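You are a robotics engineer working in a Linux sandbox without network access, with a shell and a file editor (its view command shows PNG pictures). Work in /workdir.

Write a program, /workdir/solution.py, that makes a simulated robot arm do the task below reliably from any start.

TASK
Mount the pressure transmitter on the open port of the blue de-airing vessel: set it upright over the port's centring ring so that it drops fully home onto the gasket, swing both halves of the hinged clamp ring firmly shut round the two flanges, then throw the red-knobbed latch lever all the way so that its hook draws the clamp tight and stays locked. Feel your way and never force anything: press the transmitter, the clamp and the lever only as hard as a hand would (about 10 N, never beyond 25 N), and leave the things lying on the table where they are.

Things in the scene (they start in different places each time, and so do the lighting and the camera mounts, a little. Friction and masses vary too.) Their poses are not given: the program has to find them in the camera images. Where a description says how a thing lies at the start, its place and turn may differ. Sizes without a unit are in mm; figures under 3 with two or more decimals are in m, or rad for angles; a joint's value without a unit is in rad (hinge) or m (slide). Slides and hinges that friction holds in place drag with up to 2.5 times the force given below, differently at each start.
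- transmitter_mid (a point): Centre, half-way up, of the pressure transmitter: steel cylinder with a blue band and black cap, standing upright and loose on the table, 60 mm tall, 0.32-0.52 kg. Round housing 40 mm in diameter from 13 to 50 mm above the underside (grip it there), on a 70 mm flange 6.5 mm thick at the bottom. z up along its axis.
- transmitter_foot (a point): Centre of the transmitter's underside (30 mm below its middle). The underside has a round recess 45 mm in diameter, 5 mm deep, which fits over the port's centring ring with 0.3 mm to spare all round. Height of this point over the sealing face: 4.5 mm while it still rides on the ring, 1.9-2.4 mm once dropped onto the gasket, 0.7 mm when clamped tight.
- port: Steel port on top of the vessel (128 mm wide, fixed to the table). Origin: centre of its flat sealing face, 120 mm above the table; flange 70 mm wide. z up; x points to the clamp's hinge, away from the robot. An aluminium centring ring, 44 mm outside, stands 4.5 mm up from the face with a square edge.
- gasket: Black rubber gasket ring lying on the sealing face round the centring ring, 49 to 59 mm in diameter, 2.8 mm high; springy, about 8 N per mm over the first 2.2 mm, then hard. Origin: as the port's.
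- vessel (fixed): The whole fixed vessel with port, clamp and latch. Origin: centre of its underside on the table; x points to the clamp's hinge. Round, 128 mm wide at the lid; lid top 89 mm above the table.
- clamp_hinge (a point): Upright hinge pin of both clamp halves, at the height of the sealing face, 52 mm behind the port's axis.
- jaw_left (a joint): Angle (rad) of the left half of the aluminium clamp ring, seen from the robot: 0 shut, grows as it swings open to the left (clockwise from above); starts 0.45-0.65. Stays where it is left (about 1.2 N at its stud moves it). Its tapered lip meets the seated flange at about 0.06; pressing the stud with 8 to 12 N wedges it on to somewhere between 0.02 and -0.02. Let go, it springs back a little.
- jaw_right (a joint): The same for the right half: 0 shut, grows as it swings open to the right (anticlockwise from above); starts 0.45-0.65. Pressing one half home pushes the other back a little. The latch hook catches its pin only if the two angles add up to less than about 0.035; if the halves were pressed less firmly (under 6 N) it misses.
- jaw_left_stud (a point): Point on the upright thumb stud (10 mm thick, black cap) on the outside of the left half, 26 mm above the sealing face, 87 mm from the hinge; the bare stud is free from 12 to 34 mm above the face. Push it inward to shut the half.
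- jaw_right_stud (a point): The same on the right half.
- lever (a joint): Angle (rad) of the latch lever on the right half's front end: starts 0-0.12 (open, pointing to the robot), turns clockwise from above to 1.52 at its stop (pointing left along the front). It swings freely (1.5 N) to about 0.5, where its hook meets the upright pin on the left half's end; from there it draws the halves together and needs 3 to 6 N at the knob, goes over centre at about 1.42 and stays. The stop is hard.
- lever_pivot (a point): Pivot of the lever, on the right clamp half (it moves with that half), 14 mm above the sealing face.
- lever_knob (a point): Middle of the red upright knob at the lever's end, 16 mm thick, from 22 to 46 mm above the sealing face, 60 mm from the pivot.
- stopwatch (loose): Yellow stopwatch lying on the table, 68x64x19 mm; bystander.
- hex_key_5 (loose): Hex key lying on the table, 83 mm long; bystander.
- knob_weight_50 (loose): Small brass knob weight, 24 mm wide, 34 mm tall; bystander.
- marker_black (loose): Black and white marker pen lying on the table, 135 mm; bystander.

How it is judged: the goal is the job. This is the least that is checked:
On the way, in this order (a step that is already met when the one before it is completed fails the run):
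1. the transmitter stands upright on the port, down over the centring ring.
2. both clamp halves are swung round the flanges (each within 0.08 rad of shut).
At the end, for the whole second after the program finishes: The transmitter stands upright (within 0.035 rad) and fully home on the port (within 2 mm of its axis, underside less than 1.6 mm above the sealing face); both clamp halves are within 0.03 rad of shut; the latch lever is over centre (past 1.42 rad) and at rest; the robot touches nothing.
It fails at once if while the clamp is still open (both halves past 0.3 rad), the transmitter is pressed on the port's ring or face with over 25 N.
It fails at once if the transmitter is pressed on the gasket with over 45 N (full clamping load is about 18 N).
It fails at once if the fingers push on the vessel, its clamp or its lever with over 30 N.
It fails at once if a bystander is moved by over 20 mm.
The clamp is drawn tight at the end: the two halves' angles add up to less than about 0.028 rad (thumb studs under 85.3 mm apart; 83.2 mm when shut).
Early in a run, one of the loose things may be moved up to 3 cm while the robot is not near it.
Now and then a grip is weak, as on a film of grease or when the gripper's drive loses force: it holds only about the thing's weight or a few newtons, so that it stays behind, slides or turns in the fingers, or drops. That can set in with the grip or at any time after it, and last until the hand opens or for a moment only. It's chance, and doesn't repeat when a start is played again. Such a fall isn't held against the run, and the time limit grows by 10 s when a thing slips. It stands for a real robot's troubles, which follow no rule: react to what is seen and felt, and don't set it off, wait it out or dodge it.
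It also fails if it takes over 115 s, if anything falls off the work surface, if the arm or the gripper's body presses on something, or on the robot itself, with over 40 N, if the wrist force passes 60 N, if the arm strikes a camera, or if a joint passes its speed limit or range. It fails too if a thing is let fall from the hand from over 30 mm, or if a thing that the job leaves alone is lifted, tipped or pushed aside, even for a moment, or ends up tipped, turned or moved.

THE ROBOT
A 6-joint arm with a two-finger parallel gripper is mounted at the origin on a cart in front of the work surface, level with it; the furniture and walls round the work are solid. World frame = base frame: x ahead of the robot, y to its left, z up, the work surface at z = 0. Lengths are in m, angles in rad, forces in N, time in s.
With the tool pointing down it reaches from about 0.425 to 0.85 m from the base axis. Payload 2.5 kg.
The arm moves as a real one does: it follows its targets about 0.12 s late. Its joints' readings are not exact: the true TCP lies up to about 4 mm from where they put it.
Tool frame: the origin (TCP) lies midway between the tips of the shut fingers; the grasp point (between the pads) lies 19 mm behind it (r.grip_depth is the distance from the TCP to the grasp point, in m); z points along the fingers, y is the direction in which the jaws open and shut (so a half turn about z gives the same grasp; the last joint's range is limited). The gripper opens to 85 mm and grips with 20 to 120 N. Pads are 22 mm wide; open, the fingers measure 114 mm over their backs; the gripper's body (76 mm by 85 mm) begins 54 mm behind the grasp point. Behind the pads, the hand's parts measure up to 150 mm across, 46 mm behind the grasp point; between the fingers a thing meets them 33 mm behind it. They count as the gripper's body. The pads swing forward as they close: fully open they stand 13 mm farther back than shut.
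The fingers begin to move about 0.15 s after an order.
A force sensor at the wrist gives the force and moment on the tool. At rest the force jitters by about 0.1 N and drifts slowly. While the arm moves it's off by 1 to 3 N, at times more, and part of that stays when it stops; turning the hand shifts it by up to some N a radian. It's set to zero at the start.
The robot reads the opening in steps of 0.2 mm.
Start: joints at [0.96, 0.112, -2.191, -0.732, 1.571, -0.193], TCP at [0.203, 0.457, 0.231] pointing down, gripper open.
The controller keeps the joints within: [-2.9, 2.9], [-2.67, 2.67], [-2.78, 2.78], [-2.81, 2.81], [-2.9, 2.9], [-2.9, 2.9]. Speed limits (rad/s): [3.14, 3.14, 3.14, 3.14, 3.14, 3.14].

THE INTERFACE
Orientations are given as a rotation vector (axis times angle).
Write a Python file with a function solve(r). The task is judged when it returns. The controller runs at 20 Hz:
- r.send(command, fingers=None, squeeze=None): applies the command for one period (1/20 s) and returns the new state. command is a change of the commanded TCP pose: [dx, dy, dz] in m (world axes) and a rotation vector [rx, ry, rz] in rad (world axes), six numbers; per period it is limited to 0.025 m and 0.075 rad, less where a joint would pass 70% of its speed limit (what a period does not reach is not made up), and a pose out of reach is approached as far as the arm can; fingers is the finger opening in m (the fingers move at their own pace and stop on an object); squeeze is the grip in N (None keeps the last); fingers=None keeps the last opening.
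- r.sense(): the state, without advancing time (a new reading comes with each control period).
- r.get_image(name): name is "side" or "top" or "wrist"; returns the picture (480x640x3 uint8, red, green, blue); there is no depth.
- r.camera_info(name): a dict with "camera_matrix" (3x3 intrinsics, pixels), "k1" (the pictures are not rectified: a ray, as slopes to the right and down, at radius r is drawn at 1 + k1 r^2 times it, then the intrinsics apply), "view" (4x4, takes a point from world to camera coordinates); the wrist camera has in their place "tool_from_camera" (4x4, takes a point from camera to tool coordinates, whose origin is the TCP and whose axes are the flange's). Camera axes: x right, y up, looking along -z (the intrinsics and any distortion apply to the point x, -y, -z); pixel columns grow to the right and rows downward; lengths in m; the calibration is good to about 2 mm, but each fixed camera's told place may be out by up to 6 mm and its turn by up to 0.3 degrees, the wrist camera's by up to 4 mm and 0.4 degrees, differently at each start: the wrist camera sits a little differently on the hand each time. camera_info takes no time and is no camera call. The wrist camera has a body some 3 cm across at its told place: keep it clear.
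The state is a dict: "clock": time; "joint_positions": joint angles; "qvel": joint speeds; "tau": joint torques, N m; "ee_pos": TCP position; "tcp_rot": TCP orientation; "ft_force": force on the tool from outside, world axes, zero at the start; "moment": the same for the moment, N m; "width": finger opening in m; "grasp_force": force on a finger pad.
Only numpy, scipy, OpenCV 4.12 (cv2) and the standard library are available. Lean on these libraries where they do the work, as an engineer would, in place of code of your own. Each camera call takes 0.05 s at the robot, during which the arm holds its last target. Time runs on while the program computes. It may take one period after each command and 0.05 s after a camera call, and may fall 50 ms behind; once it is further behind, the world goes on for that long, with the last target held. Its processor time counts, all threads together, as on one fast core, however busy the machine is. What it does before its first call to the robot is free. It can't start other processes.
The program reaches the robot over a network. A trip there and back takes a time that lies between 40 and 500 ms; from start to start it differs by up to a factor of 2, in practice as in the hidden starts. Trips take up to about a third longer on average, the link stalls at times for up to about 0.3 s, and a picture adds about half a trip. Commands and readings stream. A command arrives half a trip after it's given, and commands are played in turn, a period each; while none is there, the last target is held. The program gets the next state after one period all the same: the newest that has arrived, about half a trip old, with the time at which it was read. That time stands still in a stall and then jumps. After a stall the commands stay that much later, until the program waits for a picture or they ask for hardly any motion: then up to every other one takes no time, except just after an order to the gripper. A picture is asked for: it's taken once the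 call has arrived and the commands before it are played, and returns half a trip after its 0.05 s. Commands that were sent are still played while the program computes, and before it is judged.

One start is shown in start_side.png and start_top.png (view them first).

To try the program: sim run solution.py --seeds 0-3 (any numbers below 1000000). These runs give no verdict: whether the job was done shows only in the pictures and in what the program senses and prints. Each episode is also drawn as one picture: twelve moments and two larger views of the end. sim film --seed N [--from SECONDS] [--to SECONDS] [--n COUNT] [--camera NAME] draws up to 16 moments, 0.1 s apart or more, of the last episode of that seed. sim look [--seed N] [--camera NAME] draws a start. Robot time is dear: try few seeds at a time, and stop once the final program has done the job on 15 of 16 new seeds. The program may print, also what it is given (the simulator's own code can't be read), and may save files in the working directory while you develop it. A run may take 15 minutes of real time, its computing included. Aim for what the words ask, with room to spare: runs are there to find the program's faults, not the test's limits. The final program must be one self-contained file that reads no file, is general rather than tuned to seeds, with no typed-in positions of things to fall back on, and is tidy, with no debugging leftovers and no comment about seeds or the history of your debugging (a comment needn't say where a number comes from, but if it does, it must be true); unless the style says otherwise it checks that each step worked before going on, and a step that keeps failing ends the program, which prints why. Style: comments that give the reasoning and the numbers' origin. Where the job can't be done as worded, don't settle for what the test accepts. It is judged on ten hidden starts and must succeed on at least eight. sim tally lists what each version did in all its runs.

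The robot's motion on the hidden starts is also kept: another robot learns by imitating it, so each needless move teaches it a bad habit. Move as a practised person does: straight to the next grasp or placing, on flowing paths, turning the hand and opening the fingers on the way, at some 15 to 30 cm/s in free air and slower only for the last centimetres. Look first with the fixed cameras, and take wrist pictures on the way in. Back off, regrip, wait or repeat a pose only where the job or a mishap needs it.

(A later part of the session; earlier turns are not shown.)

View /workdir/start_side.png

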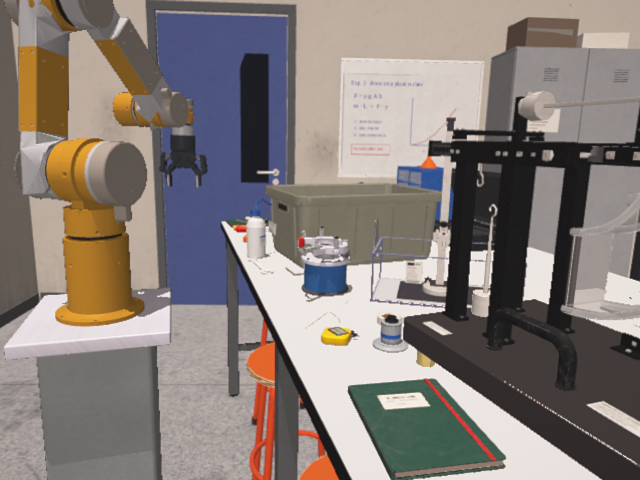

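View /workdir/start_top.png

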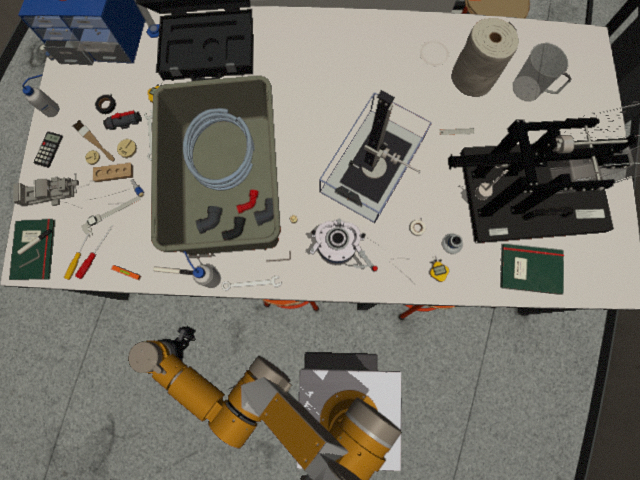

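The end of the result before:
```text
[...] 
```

```bash
cd /workdir && wc -l solution.py && cat -n solution.py | sed -n 1,420p
```

```bash
cd /workdir && cat -n solution.py | sed -n 420,1000p
```

```text
872 solution.py
     1	"""Mount the pressure transmitter on the vessel's port, shut the clamp and throw its latch.
     2	
     3	The top camera gives rough places. One wrist picture on the way in locates the transmitter; a
     4	second shows it in the hand together with the port, so that errors of the arm and of the camera
     5	mount cancel between the two. Every contact is then made by feel.
     6	
     7	Readings come about half a second after the commands that cause them, too late to stop on a force
     8	at speed. So the hand goes by sight to just short of each contact, and from there only so fast
     9	that the commands still on their way cannot press harder than a hand would.
    10	"""
    11	from collections import deque
    12	
    13	import cv2
    14	import numpy as np
    15	from scipy.optimize import least_squares
    16	from scipy.spatial.transform import Rotation
    17	
    18	MM = 1e-3
    19	DT = 0.05
    20	UP = np.array([0.0, 0.0, 1.0])
    21	
    22	# From the task's description. Heights on the vessel are over the sealing face.
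    23	FACE_HEIGHT = 120 * MM
    24	GASKET_RADII, GASKET_TOP = (24.5 * MM, 29.5 * MM), 2.8 * MM
    25	RING_TOP = 4.5 * MM
    26	CLAMPED_HEIGHT = 0.7 * MM                # of the transmitter's foot
    27	FLANGE_RADIUS = 35 * MM
    28	HINGE_OFFSET = 52 * MM
    29	STUD_ARM = 87 * MM
    30	STUD_SHUT = np.arcsin(83.2 / 2 / 87)     # a shut half's stud, off the centre line, from the hinge
    31	TIGHT_GAP = 85.3 * MM
    32	LEVER_ARM, LEVER_STOP, LEVER_LOCKED = 60 * MM, 1.52, 1.42
    33	KNOB_RADIUS, KNOB_MID = 8 * MM, 34 * MM
    34	PAD_HALF_WIDTH = 11 * MM
    35	FINGER_THICKNESS = 14.5 * MM             # (114 - 85) / 2
    36	
    37	# Measured in wrist pictures from several sides. Pairs are (radius, height).
    38	BORE_RADIUS = 18 * MM
    39	CAP_RIMS = np.array([(13.93, 50.5), (13.93, 53.0), (8.65, 60.5)]) * MM
    40	BAND_RIMS = np.array([(20.09, 20.2), (20.09, 28.7)]) * MM
    41	STUD_CAP = (6.4 * MM, 37.5 * MM)
    42	PIVOT_ARM, PIVOT_SHUT = 121.3 * MM, 0.125    # the lever's pivot, from the hinge like a stud
    43	LEVER_ZERO = 0.17                        # at angle 0 the lever points this far outward
    44	RUBBER = 1.3 * MM                        # black layer on a pad's face
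    45	SENSOR_HEIGHT = 0.19                     # over the TCP: change of moment per sideways force
    46	# N/m of arm and grip in contact: along the arm's reach, across it, and upright.
    47	STIFFNESS = np.array([20.0, 3.5, 15.0]) / MM
    48	
    49	# Chosen.
    50	GRIP_HEIGHT = 21 * MM                    # TCP over the foot: on the housing, above the stopwatch
    51	GRIP_FORCE = 40.0
    52	GRIP_OPENING = 58 * MM                   # 9 mm clear of the housing on each side
    53	TRAVEL_HEIGHT = FACE_HEIGHT + 56 * MM + GRIP_HEIGHT     # the foot passes 10 mm over the knob
    54	PLACING_TURN = 0.25                      # hand to vessel: both studs stay in the picture
    55	FAST, BRISK, SLOW = 0.28, 0.15, 0.05     # m/s: free air, short hops, the last centimetre
    56	TURN_RATE = 1.2                          # rad/s; the controller allows 1.5
    57	TRIES = 4
    58	
    59	
    60	class Mishap(Exception):
    61	    """A step did not work; the text says why."""
    62	
    63	
    64	def unit(angle):
    65	    """Level unit vector(s) at the given heading(s)."""
    66	    angle = np.asarray(angle, float)
    67	    return np.stack([np.cos(angle), np.sin(angle), np.zeros_like(angle)], -1)
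    68	
    69	
    70	def heading(vector):
    71	    return np.arctan2(vector[1], vector[0])
    72	
    73	
    74	def wrap(angle):
    75	    return (angle + np.pi) % (2 * np.pi) - np.pi
    76	
    77	
    78	def span(a, b):
    79	    """Level distance between points."""
    80	    return np.linalg.norm((a - b)[..., :2], axis=-1)
    81	
    82	
    83	def at_height(point, z):
    84	    return np.array([point[0], point[1], z])
    85	
    86	
    87	def down(yaw):
    88	    """The tool pointing down, with its x axis (the camera's side) at the given heading."""
    89	    return Rotation.from_euler("z", yaw) * Rotation.from_euler("x", np.pi)
    90	
    91	
    92	def between(first, second, share=0.5):
    93	    """The rotation so far on the way from first to second."""
    94	    return Rotation.from_rotvec(share * (second * first.inv()).as_rotvec()) * first
    95	
    96	
    97	# ---------------------------------------------------------------------------------------- vision
    98	
    99	class View:
   100	    """A picture and the pose it was taken from (4x4, camera to world)."""
   101	
   102	    def __init__(self, image, info, pose):
   103	        self.image, self.info = image.astype(np.float32), info
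   104	        # In the red channel the black parts and the blue band are all dark against steel.
   105	        self.red = np.ascontiguousarray(self.image[..., 0])
   106	        self.axes, self.origin = pose[:3, :3], pose[:3, 3]
   107	
   108	    def project(self, points):
   109	        local = (points - self.origin) @ self.axes
   110	        slope = local[..., :2] * [1, -1] / -local[..., 2:]
   111	        # The cap on r^2 keeps far-off points from folding back into the picture.
   112	        r2 = np.minimum((slope ** 2).sum(-1, keepdims=True), 1.5)
   113	        matrix = np.asarray(self.info["camera_matrix"])
   114	        return slope * (1 + self.info["k1"] * r2) * np.diag(matrix)[:2] + matrix[:2, 2]
   115	
   116	    @staticmethod
   117	    def sample(layer, pixels):
   118	        return cv2.remap(layer, pixels.astype(np.float32), None, cv2.INTER_LINEAR,
   119	                         borderMode=cv2.BORDER_REPLICATE)
   120	
   121	    def plan(self, layer, centre, half, step):
   122	        """The picture redrawn on the level plane through centre, and each cell's place."""
   123	        ticks = np.arange(-round(half / step), round(half / step) + 1) * step
   124	        places = centre + np.stack(np.meshgrid(ticks, ticks, [0.0], indexing="ij"), -1)[:, :, 0]
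   125	        return self.sample(layer, self.project(places)), places
   126	
   127	    def rim(self, centre, rims, angles, tilt=np.eye(3)):
   128	        """Pixels and outward normals of the joint outline of coaxial circles (radius, height)."""
   129	        radius, height = np.asarray(rims).T[:, :, None, None]
   130	        pixels, ahead = (self.project(centre + (radius * unit(a) + height * UP) @ tilt.T)
   131	                         for a in (angles, angles + 0.01))
   132	        # Seen from above, a rising angle runs anticlockwise, which fixes the normal's side.
   133	        normals = (ahead - pixels)[0, :, ::-1] * [-1, 1]
   134	        normals /= np.linalg.norm(normals, axis=1, keepdims=True)
   135	        outermost = (pixels * normals).sum(-1).argmax(0)
   136	        return pixels[outermost, np.arange(len(angles))], normals
   137	
   138	    def edges(self, pixels, normals, reach):
   139	        """The strongest dark-to-light step within reach along each normal, and if it is clear."""
   140	        offsets = np.arange(-reach - 2, reach + 2.1, 0.5)
   141	        profile = self.sample(self.red, pixels[:, None] + normals[:, None] * offsets[:, None])
   142	        level = np.log(profile + 10)     # ratios look the same in light and in shadow
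   143	        rise = level[:, 6:-2] - level[:, 2:-6]
   144	        window = rise.argmax(1)[:, None] + np.arange(1, 8)
   145	        slope = np.take_along_axis(profile, window + 1, 1) - np.take_along_axis(profile, window - 1, 1)
   146	        weight = np.maximum(slope, 0) ** 2 + 1e-9
   147	        shift = (weight * offsets[window]).sum(1) / weight.sum(1)
   148	        return pixels + normals * shift[:, None], rise.max(1) > 0.15
   149	
   150	    def fit(self, outline, guess, reaches):
   151	        """Fit outline(x) -> (pixels, normals) to the edges. Gives x and which points lie on one."""
   152	        x = np.asarray(guess, float)
   153	        for reach in reaches:
   154	            pixels, normals = outline(x)
   155	            found, clear = self.edges(pixels, normals, reach)
   156	            result = least_squares(lambda x: ((outline(x)[0] - found) * normals).sum(1) * clear, x,
   157	                                   loss="cauchy", f_scale=0.2 * reach, x_scale="jac", max_nfev=8,
   158	                                   ftol=1e-3)
   159	            x = result.x
   160	        return x, clear & (np.abs(result.fun) < 0.8)
   161	
   162	
   163	def join(*outlines):
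   164	    return tuple(np.vstack(part) for part in zip(*outlines))
   165	
   166	
   167	def polar_grid(half, step):
   168	    ticks = np.arange(-round(half / step), round(half / step) + 1) * step
   169	    x, y = np.meshgrid(ticks, ticks, indexing="ij")
   170	    return np.hypot(x, y), np.arctan2(y, x)
   171	
   172	
   173	def spot_port(view, near, half, step):
   174	    """Rough centre of the port, from its bull's-eye of black bore and black gasket."""
   175	    plan, places = view.plan(view.red, near + GASKET_TOP * UP, half, step)
   176	    radius, _ = polar_grid(FLANGE_RADIUS, step)
   177	    black = (radius < BORE_RADIUS) | ((radius > GASKET_RADII[0]) & (radius < GASKET_RADII[1]))
   178	    pattern = cv2.GaussianBlur(np.float32(~black), (0, 0), 0.7)
   179	    match = cv2.matchTemplate(np.log(plan + 10), pattern, cv2.TM_CCOEFF_NORMED)
   180	    row, col = np.add(np.unravel_index(match.argmax(), match.shape), len(pattern) // 2)
   181	    return places[row, col] - GASKET_TOP * UP
   182	
   183	
   184	def spot_discs(view, near, half, step, radius, sides=6, layer=None):
   185	    """Dark discs on the level plane through near, as (contrast, centre), the clearest first.
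   186	
   187	    A disc must be darker than so many of the six sectors round it."""
   188	    plan, places = view.plan(view.red if layer is None else layer, near, half, step)
   189	    level = np.log(plan + 10)
   190	    r, angle = polar_grid(1.5 * radius, step)
   191	
   192	    def mean(mask):
   193	        return cv2.filter2D(level, -1, np.float32(mask / mask.sum()))
   194	
   195	    surround = (r > 1.15 * radius) & (r < 1.5 * radius)
   196	    sector = ((angle + np.pi) // (np.pi / 3)) % 6
   197	    around = np.sort([mean(surround & (sector == k)) for k in range(6)], axis=0)[-sides]
   198	    contrast = around - mean(r < 0.85 * radius)
   199	    peaks = (contrast == cv2.dilate(contrast, np.ones(r.shape, np.uint8))) & (contrast > 0.1)
   200	    return sorted(zip(contrast[peaks], places[peaks]), key=lambda disc: -disc[0])
   201	
   202	
   203	def band_blueness(view, foot):
   204	    """How much bluer the view is where the band would be than on the housing above it."""
   205	    facing = foot + BAND_RIMS[0, 0] * unit(heading(view.origin - foot) + np.linspace(-0.7, 0.7, 7))
   206	    # A range of heights takes up the fixed cameras' calibration error.
   207	    colour = view.sample(view.image, view.project(facing[:, None] + np.arange(10, 50, 3)[:, None] * MM * UP))
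   208	    blue = np.log((colour[..., 2] + 5) / (colour[..., 0] + 5)).mean(0)
   209	    return blue.max() - np.median(blue)
   210	
   211	
   212	def spot_transmitter(top, side, port):
   213	    """Rough foot of the transmitter on the table: a black cap in reach, over a blue band."""
   214	    cap_radius, cap_height = CAP_RIMS[1]
   215	    scored = []
   216	    for contrast, cap in spot_discs(top, at_height(port, cap_height), 0.55, 3.5 * MM, cap_radius):
   217	        foot = at_height(cap, 0)
   218	        # Within the arm's reach, and not a part of the vessel.
   219	        if 0.38 < span(foot, 0 * UP) < 0.87 and foot[0] > 0.36 and span(foot, port) > 0.11:
   220	            blue = min(band_blueness(top, foot), 0.3) * 2 + min(band_blueness(side, foot), 0.5)
   221	            scored.append((contrast + blue, foot))
   222	    if not scored:
   223	        raise Mishap("the fixed cameras do not show the transmitter")
   224	    return max(scored, key=lambda entry: entry[0])[1]
   225	
   226	
   227	def spot_knob(view, near, half, step):
   228	    """Middle of the red knob, searched round near."""
   229	    # Green over red is lowest on the knob; lower than on the orange arm and stools, too.
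   230	    paleness = 100 * (view.image[..., 1] + 10) / (view.red + 10)
   231	    discs = spot_discs(view, near, half, step, KNOB_RADIUS, sides=4, layer=paleness)
   232	    if not discs:
   233	        raise Mishap("the latch knob is not in view")
   234	    return discs[0][1]
   235	
   236	
   237	def fit_port(view, near):
   238	    """Centre of the sealing face, from both edges of the gasket, so that blur cancels."""
   239	    angles = np.linspace(0, 2 * np.pi, 72, endpoint=False)
   240	
   241	    def outline(centre):
   242	        outer = view.rim(centre, [(GASKET_RADII[1], 0), (GASKET_RADII[1], GASKET_TOP)], angles)
   243	        # The hole shows the innermost of its two rims: their sum less the outermost.
   244	        low, high = (view.rim(centre, [(GASKET_RADII[0], z)], angles)[0] for z in (0, GASKET_TOP))
   245	        far, normals = view.rim(centre, [(GASKET_RADII[0], 0), (GASKET_RADII[0], GASKET_TOP)], angles)
   246	        return join(outer, (low + high - far, -normals))
   247	
   248	    centre, good = view.fit(outline, spot_port(view, near, 65 * MM, MM), (4, 2, 1.5))
   249	    if good.mean() < 0.5:
   250	        raise Mishap("the port's gasket is not clear in the wrist picture")
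   251	    return centre
   252	
   253	
   254	def fit_transmitter(view, guess):
   255	    """The transmitter's foot and its tilt (a Rotation) from cap and band, or None."""
   256	    round_cap = np.linspace(0, 2 * np.pi, 60, endpoint=False)
   257	    facing = heading(view.origin - guess) + np.linspace(-0.9, 0.9, 25)
   258	    cap_offset = CAP_RIMS[0, 1] * UP
   259	
   260	    def pose(x):
   261	        """x holds the cap's place and, optionally, the tilt about it."""
   262	        tilt = Rotation.from_rotvec([*x[3:], 0] if len(x) > 3 else [0, 0, 0])
   263	        return x[:3] - tilt.apply(cap_offset), tilt
   264	
   265	    def outline(x):
   266	        foot, tilt = pose(x)
   267	        tilt = tilt.as_matrix()
   268	        upper, outward = view.rim(foot, BAND_RIMS[1:], facing, tilt)
   269	        return join(view.rim(foot, CAP_RIMS, round_cap, tilt),
   270	                    view.rim(foot, BAND_RIMS[:1], facing, tilt), (upper, -outward))
   271	
   272	    cap, _ = view.fit(lambda x: view.rim(x - cap_offset, CAP_RIMS, round_cap), guess + cap_offset, (8, 3))
   273	    x, good = view.fit(outline, [*cap, 0, 0], (5, 2))
   274	    # A tilt within the camera mount's own error is taken as none, which steadies the foot.
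   275	    if np.linalg.norm(x[3:]) < 0.02:
   276	        x, good = view.fit(outline, x[:3], (2, 1.5))
   277	    on_cap, on_band = good[:len(round_cap)].mean(), good[len(round_cap):].mean()
   278	    return pose(x) if on_cap > 0.6 and on_band > 0.4 else None
   279	
   280	
   281	def find_transmitter(view, near, half, drops=(0,)):
   282	    """Foot and tilt of the transmitter, its foot near the given point or lower by a drop."""
   283	    cap_radius, cap_height = CAP_RIMS[1]
   284	    for drop in drops:
   285	        discs = spot_discs(view, near + (cap_height - drop) * UP, half, 1.5 * MM, cap_radius)
   286	        for _, cap in discs[:2]:
   287	            found = fit_transmitter(view, cap - cap_height * UP)
   288	            if found:
   289	                return found
   290	    return None
   291	
   292	
   293	def find_studs(view, port, yaw, openings):
   294	    """Where the left and right stud stand, with the halves expected about so far open."""
   295	    radius, height = STUD_CAP
   296	    studs = []
   297	    for side, opening in zip((1, -1), openings):
   298	        expected = port + HINGE_OFFSET * unit(yaw) - STUD_ARM * unit(yaw - side * (STUD_SHUT + opening))
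   299	        # The stud's own shaft may darken two sectors.
   300	        discs = spot_discs(view, expected + height * UP, 35 * MM, 0.7 * MM, radius, sides=4)
   301	        fits = []
   302	        for _, cap in discs[:3]:
   303	            angles = heading(cap - view.origin) + np.linspace(-2.2, 2.2, 30)
   304	            x, good = view.fit(lambda x: view.rim(at_height(x, port[2]), [STUD_CAP], angles), cap[:2], (4, 2))
   305	            fits.append((good.mean(), at_height(x, port[2])))
   306	            if good.mean() > 0.7:
   307	                break
   308	        share, stud = max(fits, key=lambda fit: fit[0], default=(0, None))
   309	        if share < 0.4:
   310	            raise Mishap("a thumb stud is not clear in the wrist picture")
   311	        studs.append(stud)
   312	    return studs
   313	
   314	
   315	def camera_shift(view, width):
   316	    """Where the wrist camera really sits across the hand, less its told place.
   317	
   318	    view is posed in the tool frame. The line between each pad's rubber and its metal has a
   319	    known place there and does not depend on the background."""
   320	    heights = np.linspace(-40, -18, 14)[:, None] * MM * UP     # on the pads at any opening
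   321	
   322	    def outline(shift, beyond=0.0):
   323	        lines = []
   324	        for side in (1, -1):
   325	            pixels = view.project(heights + [PAD_HALF_WIDTH - shift[0], side * (width / 2 + RUBBER + beyond) - shift[1], 0])
   326	            along = (pixels[-1] - pixels[0]) / np.linalg.norm(pixels[-1] - pixels[0])
   327	            lines.append((pixels, np.tile([-along[1] * side, along[0] * side], (len(pixels), 1))))
   328	        return join(*lines)
   329	
   330	    def contrast(shift):
   331	        """The metal is a light strip between the rubber and the black finger 7 mm farther out."""
   332	        pixels, normals = outline(shift)
   333	        rubber, metal, finger = np.log(10 + view.sample(view.red, np.array(
   334	            [pixels - 2 * normals, pixels + 2 * normals, outline(shift, 7 * MM)[0]])))
   335	        return np.minimum(metal - np.maximum(rubber, finger), 0.5).mean()
   336	
   337	    ticks = np.arange(-5, 5.1, 0.8) * MM      # the mount is out by up to 4 mm
   338	    shift, good = view.fit(outline, max(((x, y) for x in ticks for y in ticks), key=contrast), (3, 2))
   339	    return np.array([*shift, 0]) if good.mean() > 0.6 else np.zeros(3)
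   340	
   341	
   342	class Clamp:
   343	    """The clamp's hinge, heading and opening, from the port's centre and the two studs."""
   344	
   345	    def __init__(self, port, studs):
   346	        left, right = studs
   347	        self.gap = span(left, right)
   348	        # The hinge lies behind the studs, one stud arm from each.
   349	        depth = np.sqrt(max(STUD_ARM ** 2 - self.gap ** 2 / 4, 0))
   350	        self.hinge = (left + right) / 2 + depth * unit(heading(left - right) - np.pi / 2)
   351	        if abs(span(self.hinge, port) - HINGE_OFFSET) > 5 * MM:
   352	            raise Mishap("the studs seen do not fit the clamp")
   353	        self.port, self.yaw = port, heading(self.hinge - port)
   354	        self.opening = {side: side * wrap(self.yaw - heading(self.hinge - stud)) - STUD_SHUT
   355	                        for side, stud in ((1, left), (-1, right))}
   356	
   357	    def pivot(self, opening=0.0):
   358	        return self.hinge - PIVOT_ARM * unit(self.yaw + PIVOT_SHUT + opening)
   359	
   360	    def lever_angle(self, knob):
   361	        opening = self.opening[-1]
   362	        return wrap(self.yaw + opening + LEVER_ZERO - heading(self.pivot(opening) - knob))
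   363	
   364	
   365	# ---------------------------------------------------------------------------------------- motion
   366	
   367	class Arm:
   368	    """Keeps the commanded pose and moves it along smooth paths."""
   369	
   370	    def __init__(self, robot):
   371	        self.robot = robot
   372	        self.state = robot.sense()
   373	        self.pos, self.rot = self.measured()
   374	        self.shift = None                # of the wrist camera, from the first picture
   375	        self.sent = deque(maxlen=30)     # the last commanded positions, newest first
   376	        self.lags = deque([10], maxlen=15)
   377	        self.fresh = True                # false while the link stalls
   378	
   379	    def measured(self):
   380	        return np.array(self.state["ee_pos"]), Rotation.from_rotvec(self.state["tcp_rot"])
   381	
   382	    def wrench(self):
   383	        return np.concatenate([self.state["ft_force"], self.state["moment"]])
   384	
   385	    def yaw(self):
   386	        return heading(self.rot.apply([1, 0, 0]))
   387	
   388	    def step(self, pos=None, rot=None, fingers=None):
   389	        pos, rot = self.pos if pos is None else pos, self.rot if rot is None else rot
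   390	        command = np.concatenate([pos - self.pos, (rot * self.rot.inv()).as_rotvec()])
   391	        before, clock = self.measured()[0], self.state["clock"]
   392	        self.state = self.robot.send(command, fingers=fingers, squeeze=None if fingers is None else GRIP_FORCE)
   393	        self.pos, self.rot, self.fresh = pos, rot, self.state["clock"] > clock
   394	        self.sent.appendleft(pos)
   395	        # At speed, the reading tells which of the past commands it answers.
   396	        now = self.measured()[0]
   397	        if np.linalg.norm(now - before) > 2 * MM:
   398	            self.lags.append(1 + np.linalg.norm(np.array(self.sent) - now, axis=1).argmin())
   399	
   400	    def lag(self):
   401	        """Periods from a command to the reading that shows it carried out."""
   402	        return max(round(np.median(self.lags)), 5)
   403	
   404	    def feel_step(self, spare_force, stiffness):
   405	        """The step per period that, kept up for one lag against a hard stop, adds spare_force."""
   406	        return spare_force / stiffness / self.lag() if self.fresh else 0.0
   407	
   408	    def glide(self, *legs, watch=None):
   409	        """Flow through legs of (position, rotation, speed[, finger opening set as the leg begins]).
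   410	
   411	        The corners are rounded by a 0.35 s window. If watch() turns true, the arm brakes along its
   412	        path and the result is False."""
   413	        start, knots, times, orders = self.rot, [np.concatenate([self.pos, np.zeros(3)])], [0.0], {}
   414	        for pos, rot, speed, *fingers in legs:
   415	            if fingers:
   416	                orders[round(times[-1] / DT)] = fingers[0]
   417	            knots.append(np.concatenate([pos, (rot * start.inv()).as_rotvec()]))
   418	            move = knots[-1] - knots[-2]
   419	            times.append(times[-1] + max(np.linalg.norm(move[:3]) / speed, np.linalg.norm(move[3:]) / TURN_RATE, 1e-3))
   420	        window = np.hanning(9)[1:-1] / np.hanning(9).sum()
```

```text
   420	        window = np.hanning(9)[1:-1] / np.hanning(9).sum()
   421	        tick, done = 0, True
   422	        end = times[-1]
   423	        while (tick - len(window) + 1) * DT < end:
   424	            tick += 1
   425	            moments = np.minimum((tick - np.arange(len(window))) * DT, end)
   426	            pose = np.array([np.interp(moments, times, column) @ window for column in np.transpose(knots)])
   427	            self.step(pose[:3], Rotation.from_rotvec(pose[3:]) * start, orders.get(tick - 1) if done else None)
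   428	            if done and watch and watch():
   429	                end, done = min(end, tick * DT), False
   430	        return done
   431	
   432	    def settle(self):
   433	        """Hold until the readings have caught up with the command; gives the wrench at rest."""
   434	        wrenches = []
   435	        while len(wrenches) < self.lag() + 2:
   436	            self.step()
   437	            if self.fresh:
   438	                wrenches.append(self.wrench())
   439	        return np.mean(wrenches[-3:], axis=0)
   440	
   441	    def fixed_view(self, name):
   442	        info = self.robot.camera_info(name)
   443	        return View(self.robot.get_image(name), info, np.linalg.inv(info["view"]))
   444	
   445	    def wrist_view(self):
   446	        for _ in range(5):               # twice the arm's lag, so the picture is taken at rest
   447	            self.step()
   448	        image, info = self.robot.get_image("wrist"), self.robot.camera_info("wrist")
   449	        self.state = self.robot.sense()
   450	        pos, rot = self.measured()
   451	        mount = np.array(info["tool_from_camera"])
   452	        if self.shift is None:
   453	            self.shift = camera_shift(View(image, info, mount), self.state["width"])
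   454	            # The first reading is some mm off the controller's own target; at rest they agree.
   455	            self.pos, self.rot = pos, rot
   456	        mount[:3, 3] += self.shift
   457	        tool = np.eye(4)
   458	        tool[:3, :3], tool[:3, 3] = rot.as_matrix(), pos
   459	        return View(image, info, tool @ mount)
   460	
   461	
   462	# ------------------------------------------------------------------------------- the transmitter
   463	
   464	class Bench:
   465	    """What the fixed cameras tell: rough places of the port, the knob and the tall dark furniture."""
   466	
   467	    def __init__(self, top):
   468	        self.port = spot_port(top, np.array([0.6, 0, FACE_HEIGHT]), 0.3, 2.5 * MM)   # middle of the reach
   469	        self.knob = spot_knob(top, self.port + KNOB_MID * UP, 0.18, 2 * MM)
   470	        # With the right half and the lever at their mean starts, the knob bears 2.2 rad to the right.
   471	        self.yaw = wrap(heading(self.knob - self.port) + 2.2)
   472	        self.top = top
   473	        self.clamp = None                # known once the wrist camera has seen the port
   474	
   475	    def grasp_yaw(self, foot, wished):
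   476	        """The heading nearest to wished that leaves the hand and its camera 20 mm of room, or most."""
   477	        # Dark areas wider than the cap, drawn at knuckle height, count as furniture.
   478	        plan, places = self.top.plan(self.top.image, at_height(foot, 70 * MM), 0.14, 4 * MM)
   479	        bright = plan.max(-1)
   480	        dark = cv2.morphologyEx(np.uint8(bright < 0.35 * np.percentile(bright, 80)), cv2.MORPH_OPEN,
   481	                                np.ones((10, 10), np.uint8), borderValue=0)
   482	        furniture = places[dark > 0]
   483	        # The open right half and the lever reach out from its stud to the knob.
   484	        clamp = np.linspace(self.port + 78 * MM * unit(self.yaw - 1.43), self.knob, 8)
   485	
   486	        def room(parts, obstacles, radius):
   487	            return min(span(parts[:, None], obstacles).min(initial=1.0) - radius, 20 * MM)
   488	
   489	        def merit(yaw):
   490	            # At this opening the knuckles span about 140 by 40 mm.
   491	            knuckles = foot + np.linspace(-50, 50, 9)[:, None] * MM * unit(yaw + np.pi / 2)
   492	            camera = foot + down(yaw).apply([[80 * MM, 14 * MM, 0]])
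   493	            tightest = min(room(knuckles, furniture, 20 * MM), room(knuckles, clamp, 20 * MM + KNOB_RADIUS),
   494	                           room(camera, clamp, 20 * MM + KNOB_RADIUS))
   495	            # The camera rides 150 mm up, over most of the furniture, so that counts for less.
   496	            return tightest + 0.3 * room(camera, furniture, 20 * MM) - 4 * MM * abs(yaw - wished)
   497	
   498	        return max(wished + np.arange(-2.0, 2.0, 0.1), key=lambda yaw: merit(yaw) if abs(yaw) < 1.7 else -1)
   499	
   500	
   501	def approach(arm, bench, foot):
   502	    """Fly over the clamp to just above the transmitter, and find it there."""
   503	    rot = down(bench.grasp_yaw(foot, bench.yaw + PLACING_TURN))
   504	    # Beside the knob the hand looks from above its top, where it is still free to shift and turn.
   505	    crowded = span(foot, bench.knob) < 0.13
   506	    lookout = at_height(foot, 0.18 if crowded else 0.105)
   507	    over = at_height(foot + (0 if crowded else 0.04) * unit(heading(arm.pos - foot)), TRAVEL_HEIGHT)
   508	    # The middle point keeps the path on an arc: a straight line would pass inside the arm's reach.
   509	    middle = (arm.pos + over) / 2
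   510	    middle = at_height(max(span(middle, 0 * UP), 0.44) * unit(heading(middle)), middle[2])
   511	    arm.glide((middle, between(arm.rot, rot), FAST, GRIP_OPENING), (over, rot, FAST), (lookout, rot, FAST))
   512	    # It may have been moved by 3 cm since the fixed cameras looked.
   513	    return find_transmitter(arm.wrist_view(), foot, 0.07)
   514	
   515	
   516	def holding(arm):
   517	    return 35 * MM < arm.state["width"] < 43 * MM     # the 40 mm housing; the pads give a little
   518	
   519	
   520	def grasp(arm, bench, foot, tilt):
   521	    on_table = foot[2] < FACE_HEIGHT / 2
   522	    rot, axis = tilt * down(bench.grasp_yaw(foot, arm.yaw()) if on_table else arm.yaw()), tilt.apply(UP)
   523	    # Shift and turn while above the knob, or else above the cap; none is needed if already astride.
   524	    if arm.pos[2] > foot[2] + 0.15:
   525	        legs = [(at_height(foot, arm.pos[2] - 5 * MM), rot, FAST), (foot + 0.075 * axis, rot, FAST)]
   526	    elif arm.pos[2] > foot[2] + 0.075 or span(arm.pos, foot) > 8 * MM:
   527	        legs = [(at_height(arm.pos, max(arm.pos[2], foot[2] + 0.08)), arm.rot, BRISK), (foot + 0.075 * axis, rot, BRISK)]
   528	    else:
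   529	        legs = []
   530	    if legs:
   531	        legs.append((foot + 0.03 * axis, rot, BRISK))
   532	    arm.glide(*legs, (foot + GRIP_HEIGHT * axis, rot, SLOW))
   533	    arm.step(fingers=0.0)
   534	    for _ in range(40):
   535	        arm.step()
   536	        if arm.state["width"] < 41 * MM:
   537	            break
   538	    if not holding(arm):
   539	        raise Mishap("the fingers missed the transmitter")
   540	
   541	
   542	def carry(arm, bench):
   543	    """Carry it to just short of the port, where one picture shows both."""
   544	    rot = down(bench.yaw + PLACING_TURN)
   545	    hover = bench.port - rot.apply([52 * MM, 0, 0]) + (40 * MM + GRIP_HEIGHT) * UP
   546	    if span(arm.pos, bench.port) < 0.06:     # taken up again from the port itself
   547	        legs = [(at_height(arm.pos, max(hover[2], arm.pos[2] + 0.03)), arm.rot, BRISK)]
   548	    else:
   549	        # Straight up past the things on the table, then wide enough for the flange to miss the knob.
   550	        away = max(0.09 - span(arm.pos, bench.knob), 0) * unit(heading(arm.pos - bench.knob))
   551	        lifted = at_height(arm.pos + away, TRAVEL_HEIGHT)
   552	        legs = [(arm.pos + 10 * MM * UP, arm.rot, BRISK), (arm.pos + 40 * MM * UP, arm.rot, FAST), (lifted, arm.rot, FAST),
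   553	                (at_height(hover + 0.035 * unit(heading(lifted - hover)), lifted[2] + 10 * MM), rot, FAST)]
   554	    if not arm.glide(*legs, (hover, rot, BRISK), watch=lambda: not holding(arm)):
   555	        raise Mishap("the transmitter slipped out of the grip")
   556	
   557	
   558	def seat(arm, port, foot, tilt):
   559	    """Lower the held transmitter over the centring ring, feeling for the way in."""
   560	    pos, rot = arm.measured()
   561	    rot = tilt.inv() * rot               # rights the transmitter if it has turned in the fingers
   562	    home = port + tilt.inv().apply(pos - foot)       # the TCP with the foot on the sealing face
   563	    # Centred before the flange comes down between the halves, which stand 10 mm high.
   564	    if not arm.glide((home + 22 * MM * UP, rot, BRISK), (home + 12 * MM * UP, rot, SLOW),
   565	                     (home + (RING_TOP + 0.7 * MM) * UP, rot, SLOW / 2), watch=lambda: not holding(arm)):
   566	        raise Mishap("the transmitter slipped out of the grip")
   567	    rest = arm.settle()
   568	    # Joint friction leaves the arm up to 0.8 mm short of its command.
   569	    arm.step(arm.pos + np.clip(at_height(home - arm.measured()[0], 0), -MM, MM))
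   570	    sensor = (SENSOR_HEIGHT + home[2] - port[2]) * UP        # seen from the foot
   571	    load = np.zeros(6)
   572	    for _ in range(round(12 / DT)):
   573	        load += 0.5 * (arm.wrench() - rest - load)
   574	        force, pos = load[:3], arm.measured()[0]
   575	        height = pos[2] - home[2]
   576	        # Pressed on the ring it stands above 4 mm; on the gasket below 2.8.
   577	        if height < 3.2 * MM and force[2] > 2 or height < 2 * MM:
   578	            return
   579	        if not holding(arm) or span(pos, home) > 2.5 * MM or span(arm.pos, home) > 5 * MM:
   580	            return                       # the picture after letting go tells how it stands
   581	        move = -arm.feel_step(7 - force[2], STIFFNESS[2]) * UP
   582	        if force[2] > 3 and arm.fresh:
   583	            # Off centre, the recess's rim rests on the ring on the side it has to move toward.
   584	            moment = load[3:] + np.cross(sensor, force)
   585	            move += 0.6 * MM / arm.lag() * unit(heading(np.cross(UP, moment)))
   586	        arm.step(arm.pos + move)
   587	
   588	
   589	def let_go(arm):
   590	    arm.step(fingers=GRIP_OPENING)
   591	    for _ in range(4):                   # with a picture's own wait, time for the pads to part
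   592	        arm.step()
   593	
   594	
   595	def place(arm, bench):
   596	    """Look, seat the transmitter and let go. Gives how it stands then, if it is to be seen."""
   597	    view = arm.wrist_view()
   598	    held = find_transmitter(view, arm.pos - GRIP_HEIGHT * UP, 40 * MM, drops=np.arange(0, 25, 8) * MM)
   599	    if not held or not holding(arm):
   600	        raise Mishap("the transmitter has slipped in the grip")
   601	    bench.port = fit_port(view, bench.port)
   602	    bench.clamp = Clamp(bench.port, find_studs(view, bench.port, bench.yaw, (0.55, 0.55)))
   603	    bench.yaw = bench.clamp.yaw
   604	    seat(arm, bench.port, *held)
   605	    let_go(arm)
   606	    return find_transmitter(arm.wrist_view(), bench.port + 2 * MM * UP, 40 * MM)
   607	
   608	
   609	def is_seated(bench, foot, tilt):
   610	    """On the gasket its foot is 1.9 to 2.4 mm over the face; on the ring 4.5 mm, or it is askew."""
   611	    return (bench.clamp is not None and span(foot, bench.port) < 2 * MM
   612	            and foot[2] - bench.port[2] < 3.4 * MM and tilt.magnitude() < 0.035)
   613	
   614	
   615	def set_down(arm, spot):
   616	    """Put a badly held transmitter back on the table where it stood."""
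   617	    rot, lowest = arm.rot, GRIP_HEIGHT + 38 * MM     # the lowest it can hang is by its cap's top
   618	    height = TRAVEL_HEIGHT + 20 * MM if span(arm.pos, spot) > 0.03 else max(arm.pos[2], lowest)
   619	    arm.glide((at_height(arm.pos, height), rot, BRISK), (at_height(spot, height), rot, BRISK),
   620	              (at_height(spot, lowest + 4 * MM), rot, BRISK))
   621	    rest = arm.settle()
   622	    while arm.pos[2] > GRIP_HEIGHT - 4 * MM and arm.state["width"] > 10 * MM and (arm.wrench() - rest)[2] < 2.5:
   623	        arm.step(arm.pos - arm.feel_step(25, STIFFNESS[2]) * UP)
   624	
   625	
   626	def search(arm, bench, near):
   627	    """Find a lost transmitter: from above where it was lost, then with the fixed cameras."""
   628	    rot = down(bench.yaw + PLACING_TURN)
   629	    # The fingers hide the picture's lower third, so the hand stands 40 mm back.
   630	    lookout = at_height(near - rot.apply([40 * MM, 0, 0]), TRAVEL_HEIGHT + 10 * MM)
   631	    arm.glide((at_height(arm.pos, lookout[2]), arm.rot, FAST, GRIP_OPENING), (lookout, rot, FAST))
   632	    view = arm.wrist_view()
   633	    for place, half in ((at_height(near, 0), 0.13), (bench.port + 10 * MM * UP, 0.09)):
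   634	        found = find_transmitter(view, place, half)
   635	        if found:
   636	            return found
   637	    # The arm swings aside to its left, out of the top camera's way.
   638	    arm.glide((0.45 * unit(0.75) + 0.24 * UP, rot, FAST))
   639	    top, side = arm.fixed_view("top"), arm.fixed_view("side")
   640	    found = approach(arm, bench, spot_transmitter(top, side, bench.port))
   641	    if not found:
   642	        raise Mishap("the transmitter is not to be found standing; it may have toppled")
   643	    return found
   644	
   645	
   646	def mount(arm, bench, foot):
   647	    """Bring the transmitter down on the gasket, taking it up afresh whenever it slips or misses."""
   648	    found = approach(arm, bench, foot)
   649	    spot = lost_at = foot
   650	    for _ in range(TRIES):
   651	        found = found or search(arm, bench, lost_at)
   652	        if is_seated(bench, *found):
   653	            return
   654	        if found[0][2] < FACE_HEIGHT / 2:
   655	            spot = found[0]
   656	        empty = arm.wrench()
   657	        try:
   658	            grasp(arm, bench, *found)
   659	            carry(arm, bench)
   660	            found, lost_at = place(arm, bench), bench.port
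   661	            if found and is_seated(bench, *found):
   662	                return
   663	            print("Trying again: the transmitter is not down on the gasket")
   664	        except Mishap as mishap:
   665	            print("Trying again:", mishap)
   666	            found, lost_at = None, arm.measured()[0]
   667	            # It weighs over 3 N; half of that tells that it still hangs in the fingers.
   668	            if (empty - arm.settle())[2] > 1.6 and arm.state["width"] > 10 * MM:
   669	                set_down(arm, spot)
   670	                lost_at = spot
   671	            let_go(arm)
   672	    raise Mishap("the transmitter would not go on the port")
   673	
   674	
   675	# ------------------------------------------------------------------------------------- the clamp
   676	
   677	class Push:
   678	    """The shut fingers behind an upright post that swings about an upright pivot.
   679	
   680	    The post bears zero + sense * angle from the pivot and is pushed toward rising angles, at the
   681	    pivot's height. It is the pads' flat edges that push, since the fingers' sloping backs would
   682	    ride up on it: those facing away from the camera (edge -1) or toward it (1). posture(angle)
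   683	    gives how far they are skewed from square to the path, and the hand's lean as a Rotation."""
   684	
   685	    def __init__(self, pivot, arm_length, post_radius, zero, sense, posture, edge=-1):
   686	        self.pivot, self.arm_length, self.post_radius = pivot, arm_length, post_radius
   687	        self.zero, self.sense, self.posture, self.edge = zero, sense, posture, edge
   688	        self.spot = np.array([edge * PAD_HALF_WIDTH, 0, -12 * MM])       # in the tool frame
   689	
   690	    def forward(self, angle):
   691	        return self.zero + self.sense * (angle + np.pi / 2)
   692	
   693	    def pose(self, angle):
   694	        skew, lean = self.posture(angle)
   695	        facing = unit(self.forward(angle) + skew)
   696	        rot = lean * down(heading(self.edge * facing))
   697	        post = self.pivot + self.arm_length * unit(self.zero + self.sense * angle)
   698	        return post - self.post_radius * facing - rot.apply(self.spot), rot
   699	
   700	    def angle(self, pos, rot):
   701	        """The post's angle if the hand touches it in this pose."""
   702	        post = pos + rot.apply(self.spot) + self.post_radius * unit(heading(rot.apply([self.edge, 0, 0])))
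   703	        return wrap(self.sense * (heading(post - self.pivot) - self.zero))
   704	
   705	    def legs(self, first, last, speed):
   706	        return [(*self.pose(angle), speed) for angle in np.linspace(first, last, 12)]
   707	
   708	    def press(self, arm, rest, angle, limit, enough, most):
   709	        """Go on from angle until the post pushes back with enough force; gives the angle reached.
   710	
   711	        A hard stop, met at any point, would be pressed with about most."""
   712	        aside = self.forward(angle) - heading(arm.pos)
   713	        stiffness = np.hypot(STIFFNESS[0] * np.cos(aside), STIFFNESS[1] * np.sin(aside))
   714	        load = np.zeros(3)
   715	        for tick in range(round(10 / DT)):
   716	            reached = self.angle(*arm.measured())
   717	            load += 0.6 * ((arm.wrench() - rest)[:3] - load)
   718	            force = -load @ unit(self.forward(reached))
   719	            # The first readings still show the swing before, where the lever passes its peak force.
   720	            if tick > arm.lag() and (force > enough or reached > limit or np.linalg.norm(load) > 15):
   721	                break
   722	            angle += arm.feel_step(np.clip(most - force, 0, most - 2), stiffness) / self.arm_length
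   723	            arm.step(*self.pose(angle))
   724	        return reached
   725	
   726	
   727	def stud_push(clamp, side):
   728	    """The push that shuts the left (side 1) or right (-1) half; its angle is minus the half's.
   729	
   730	    Tall furniture may stand within 35 mm of an open half's stud, nearer than the hand is wide. So
   731	    the hand starts right behind the stud, leaning in over the vessel, and straightens as it nears
   732	    the transmitter."""
   733	    most_skew, most_lean, toward = (0.25, 0.55, 1.75) if side == 1 else (-0.2, 0.35, 2.6)
   734	
   735	    def posture(angle):
   736	        share = np.clip(-angle / 0.7, 0, 1)
   737	        lean = np.interp(share, [0, 1], [0.2, most_lean])
   738	        return -side * share * most_skew, Rotation.from_rotvec(lean * unit(clamp.yaw - side * toward + np.pi / 2))
   739	
   740	    radius, height = STUD_CAP
   741	    return Push(clamp.hinge + height * UP, STUD_ARM, radius, clamp.yaw + np.pi - side * STUD_SHUT, side, posture)
   742	
   743	
   744	def lever_push(clamp, opening, shutting):
   745	    """The push that throws the lever, or that opens it again (its angle is then minus the lever's)."""
   746	    pivot, sense = clamp.pivot(opening), -1 if shutting else 1
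   747	    zero = clamp.yaw + opening + LEVER_ZERO
   748	    # The last joint's angle is the first's, which is 0.2 rad less than the tool's bearing, minus
   749	    # the hand's heading. The hand stops turning 0.15 rad short of that joint's limit of 2.9.
   750	    last_yaw = heading(pivot - LEVER_ARM * unit(zero - LEVER_STOP)) - 0.2 - 2.75
   751	
   752	    def posture(angle):
   753	        # Within about 0.37 m of the base an upright hand folds the elbow to its limit; leaning
   754	        # away from the base keeps the wrist farther out.
   755	        knob = pivot - LEVER_ARM * unit(zero + sense * angle)
   756	        lean = np.clip((0.41 - span(knob, 0 * UP)) / 0.3, 0, 0.35)
   757	        skew = max(0.0, last_yaw - (zero + sense * angle - np.pi / 2))
   758	        return skew, Rotation.from_rotvec(lean * unit(heading(knob) + np.pi / 2))
   759	
   760	    # The fingertips ride over the pivot's boss and the pin, which reach 18 and 25 mm.
   761	    return Push(pivot + 41 * MM * UP, LEVER_ARM, KNOB_RADIUS, zero + np.pi, sense, posture, edge=sense)
   762	
   763	
   764	def shut_clamp(arm, clamp, rest):
   765	    """Press both halves home, hopping over the transmitter. Gives the leg that eases off the last."""
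   766	    clear = clamp.port[2] + 80 * MM      # 18 mm over the transmitter's cap
   767	    legs, leave, leaving = [], arm.pos, arm.rot
   768	    for side in (1, -1):
   769	        push = stud_push(clamp, side)
   770	        first = -clamp.opening[side] - 0.08      # 7 mm behind the stud
   771	        behind, rot = push.pose(first)
   772	        if side == 1:                    # straight up at first: the open fingers flank the cap
   773	            legs += [(at_height(leave, clear), leaving, BRISK),
   774	                     (at_height(leave, clear) + 15 * MM * unit(clamp.yaw + 1.2), leaving, BRISK)]
   775	        else:
   776	            legs += [(leave + 15 * MM * UP, leaving, BRISK), (at_height(leave, clear), between(leaving, rot, 0.25), BRISK)]
   777	        legs += [(at_height(behind - rot.apply(25 * MM * UP), clear - 5 * MM), between(leaving, rot, 0.9), FAST, 0.0),
   778	                 (behind - rot.apply(20 * MM * UP), rot, BRISK), (behind, rot, BRISK / 2)]
   779	        last = max(first, 0.01)          # the arm gives, so this makes about 5 N; the rest goes by feel
   780	        arm.glide(*legs, *push.legs(first, last, 0.08))
   781	        opening = -push.press(arm, rest, last, limit=0.1, enough=9.0, most=18.0)
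   782	        print("opening", side, opening)
   783	        if not -0.1 < opening < 0.05:
   784	            raise Mishap(f"a clamp half stopped at {opening:.2f} rad")
   785	        leave, leaving = push.pose(-opening - 0.11)
   786	        legs = [(leave, leaving, SLOW)]
   787	    return legs
   788	
   789	
   790	def throw_lever(arm, clamp, rest, legs):
   791	    """Swing the lever to its stop, after flowing through legs."""
   792	    push = lever_push(clamp, 0.0, shutting=True)
   793	    first, last = -0.2, LEVER_STOP - 0.01            # 12 mm behind the knob; 2 mm before the stop is felt
   794	    arm.glide(*legs, (*push.pose(first), BRISK), *push.legs(first, last, 0.06))
   795	    reached = push.press(arm, rest, last, limit=LEVER_STOP + 0.1, enough=6.5, most=11.0)
   796	    print("lever", reached, arm.lag())
   797	    arm.step(*push.pose(reached - 0.02))             # off the stop at once
   798	    arm.glide((*push.pose(reached - 0.1), SLOW), *withdrawal(clamp, *push.pose(reached - 0.1)))
   799	
   800	
   801	def open_lever(arm, clamp, angle):
   802	    """Pull back a lever whose hook has missed, and rise to where the whole clamp is in view."""
   803	    push = lever_push(clamp, clamp.opening[-1], shutting=False)
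   804	    first, clear = -angle - 0.07, clamp.port[2] + 80 * MM    # 4 mm behind it: the left stud is close
   805	    (behind, rot), (leave, leaving) = push.pose(first), push.pose(-0.1)
   806	    arm.glide((at_height(behind, clear), rot, BRISK), (behind, rot, SLOW), *push.legs(first, -0.1, 0.06),
   807	              (at_height(leave, clear), leaving, BRISK),
   808	              (clamp.port - 55 * MM * unit(clamp.yaw) + 160 * MM * UP, down(clamp.yaw - 1.2), FAST))
   809	
   810	
   811	def withdrawal(clamp, pos, rot):
   812	    """Legs up to where the camera sees both studs and the knob past the fingers."""
   813	    rot = down(heading(rot.apply([1, 0, 0])))
   814	    studs = [clamp.hinge - STUD_ARM * unit(clamp.yaw + side * STUD_SHUT) for side in (1, -1)]
   815	    ahead = rot.apply([1, 0, 0])
   816	    middle = np.mean(studs, axis=0)
   817	    lookout = middle + (min((stud - middle) @ ahead for stud in studs) - 5 * MM) * ahead + 115 * MM * UP
   818	    return [(at_height(pos, clamp.port[2] + 75 * MM), rot, BRISK), (lookout, rot, BRISK)]
   819	
   820	
   821	def inspect(arm, clamp, openings):
   822	    """The clamp as it now stands, and the lever's angle."""
   823	    view = arm.wrist_view()
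   824	    # The transmitter in the same picture gives the distance, and so the scale, for the studs.
   825	    found = find_transmitter(view, clamp.port, 30 * MM)
   826	    if not found or found[1].magnitude() > 0.035:
   827	        raise Mishap("the transmitter is not to be seen upright in the clamp")
   828	    port = found[0] - CLAMPED_HEIGHT * UP
   829	    seen = Clamp(port, find_studs(view, port, clamp.yaw, openings))
   830	    knob = spot_knob(view, seen.pivot(seen.opening[-1]) + KNOB_MID * UP, 0.08, MM)
   831	    return seen, seen.lever_angle(knob)
   832	
   833	
   834	def reopen(arm, clamp, seen, lever):
   835	    """Get the hook clear of the pin (lever under 0.5) and make ready to press the halves again."""
   836	    # Half-way back the loose right half gives way before the lever does, so it may take several pulls.
   837	    for _ in range(5):
   838	        if lever < 0.35:
   839	            clamp.opening = {side: opening + 0.03 for side, opening in seen.opening.items()}
   840	            arm.glide((clamp.port + 90 * MM * UP, down(clamp.yaw), FAST))
   841	            return
   842	        open_lever(arm, seen, lever)
   843	        seen, lever = inspect(arm, clamp, (seen.opening[1], seen.opening[-1] + 0.15))
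   844	    raise Mishap("the latch lever does not open again")
   845	
   846	
   847	def latch(arm, clamp):
   848	    """Shut the clamp and throw the lever, until a picture shows it tight and locked."""
   849	    rest = arm.wrench()
   850	    for last_try in (False, True):       # a third round would not fit into the time allowed
   851	        throw_lever(arm, clamp, rest, shut_clamp(arm, clamp, rest))
   852	        seen, lever = inspect(arm, clamp, (0, 0))
   853	        print(f"Studs {seen.gap / MM:.1f} mm apart, lever at {lever:.2f} rad.")
   854	        if seen.gap < TIGHT_GAP and lever > LEVER_LOCKED + 0.03:
   855	            return
   856	        if last_try:
   857	            raise Mishap("the latch does not draw the clamp tight and lock")
   858	        reopen(arm, clamp, seen, lever)
   859	        rest = arm.settle()
   860	
   861	
   862	def solve(r):
   863	    cv2.setNumThreads(1)
   864	    arm = Arm(r)
   865	    try:
   866	        top, side = arm.fixed_view("top"), arm.fixed_view("side")
   867	        bench = Bench(top)
   868	        mount(arm, bench, spot_transmitter(top, side, bench.port))
   869	        latch(arm, bench.clamp)
   870	        print("Done: the transmitter is mounted and the clamp is locked.")
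   871	    except Mishap as mishap:
   872	        print("Stopped:", mishap)
```

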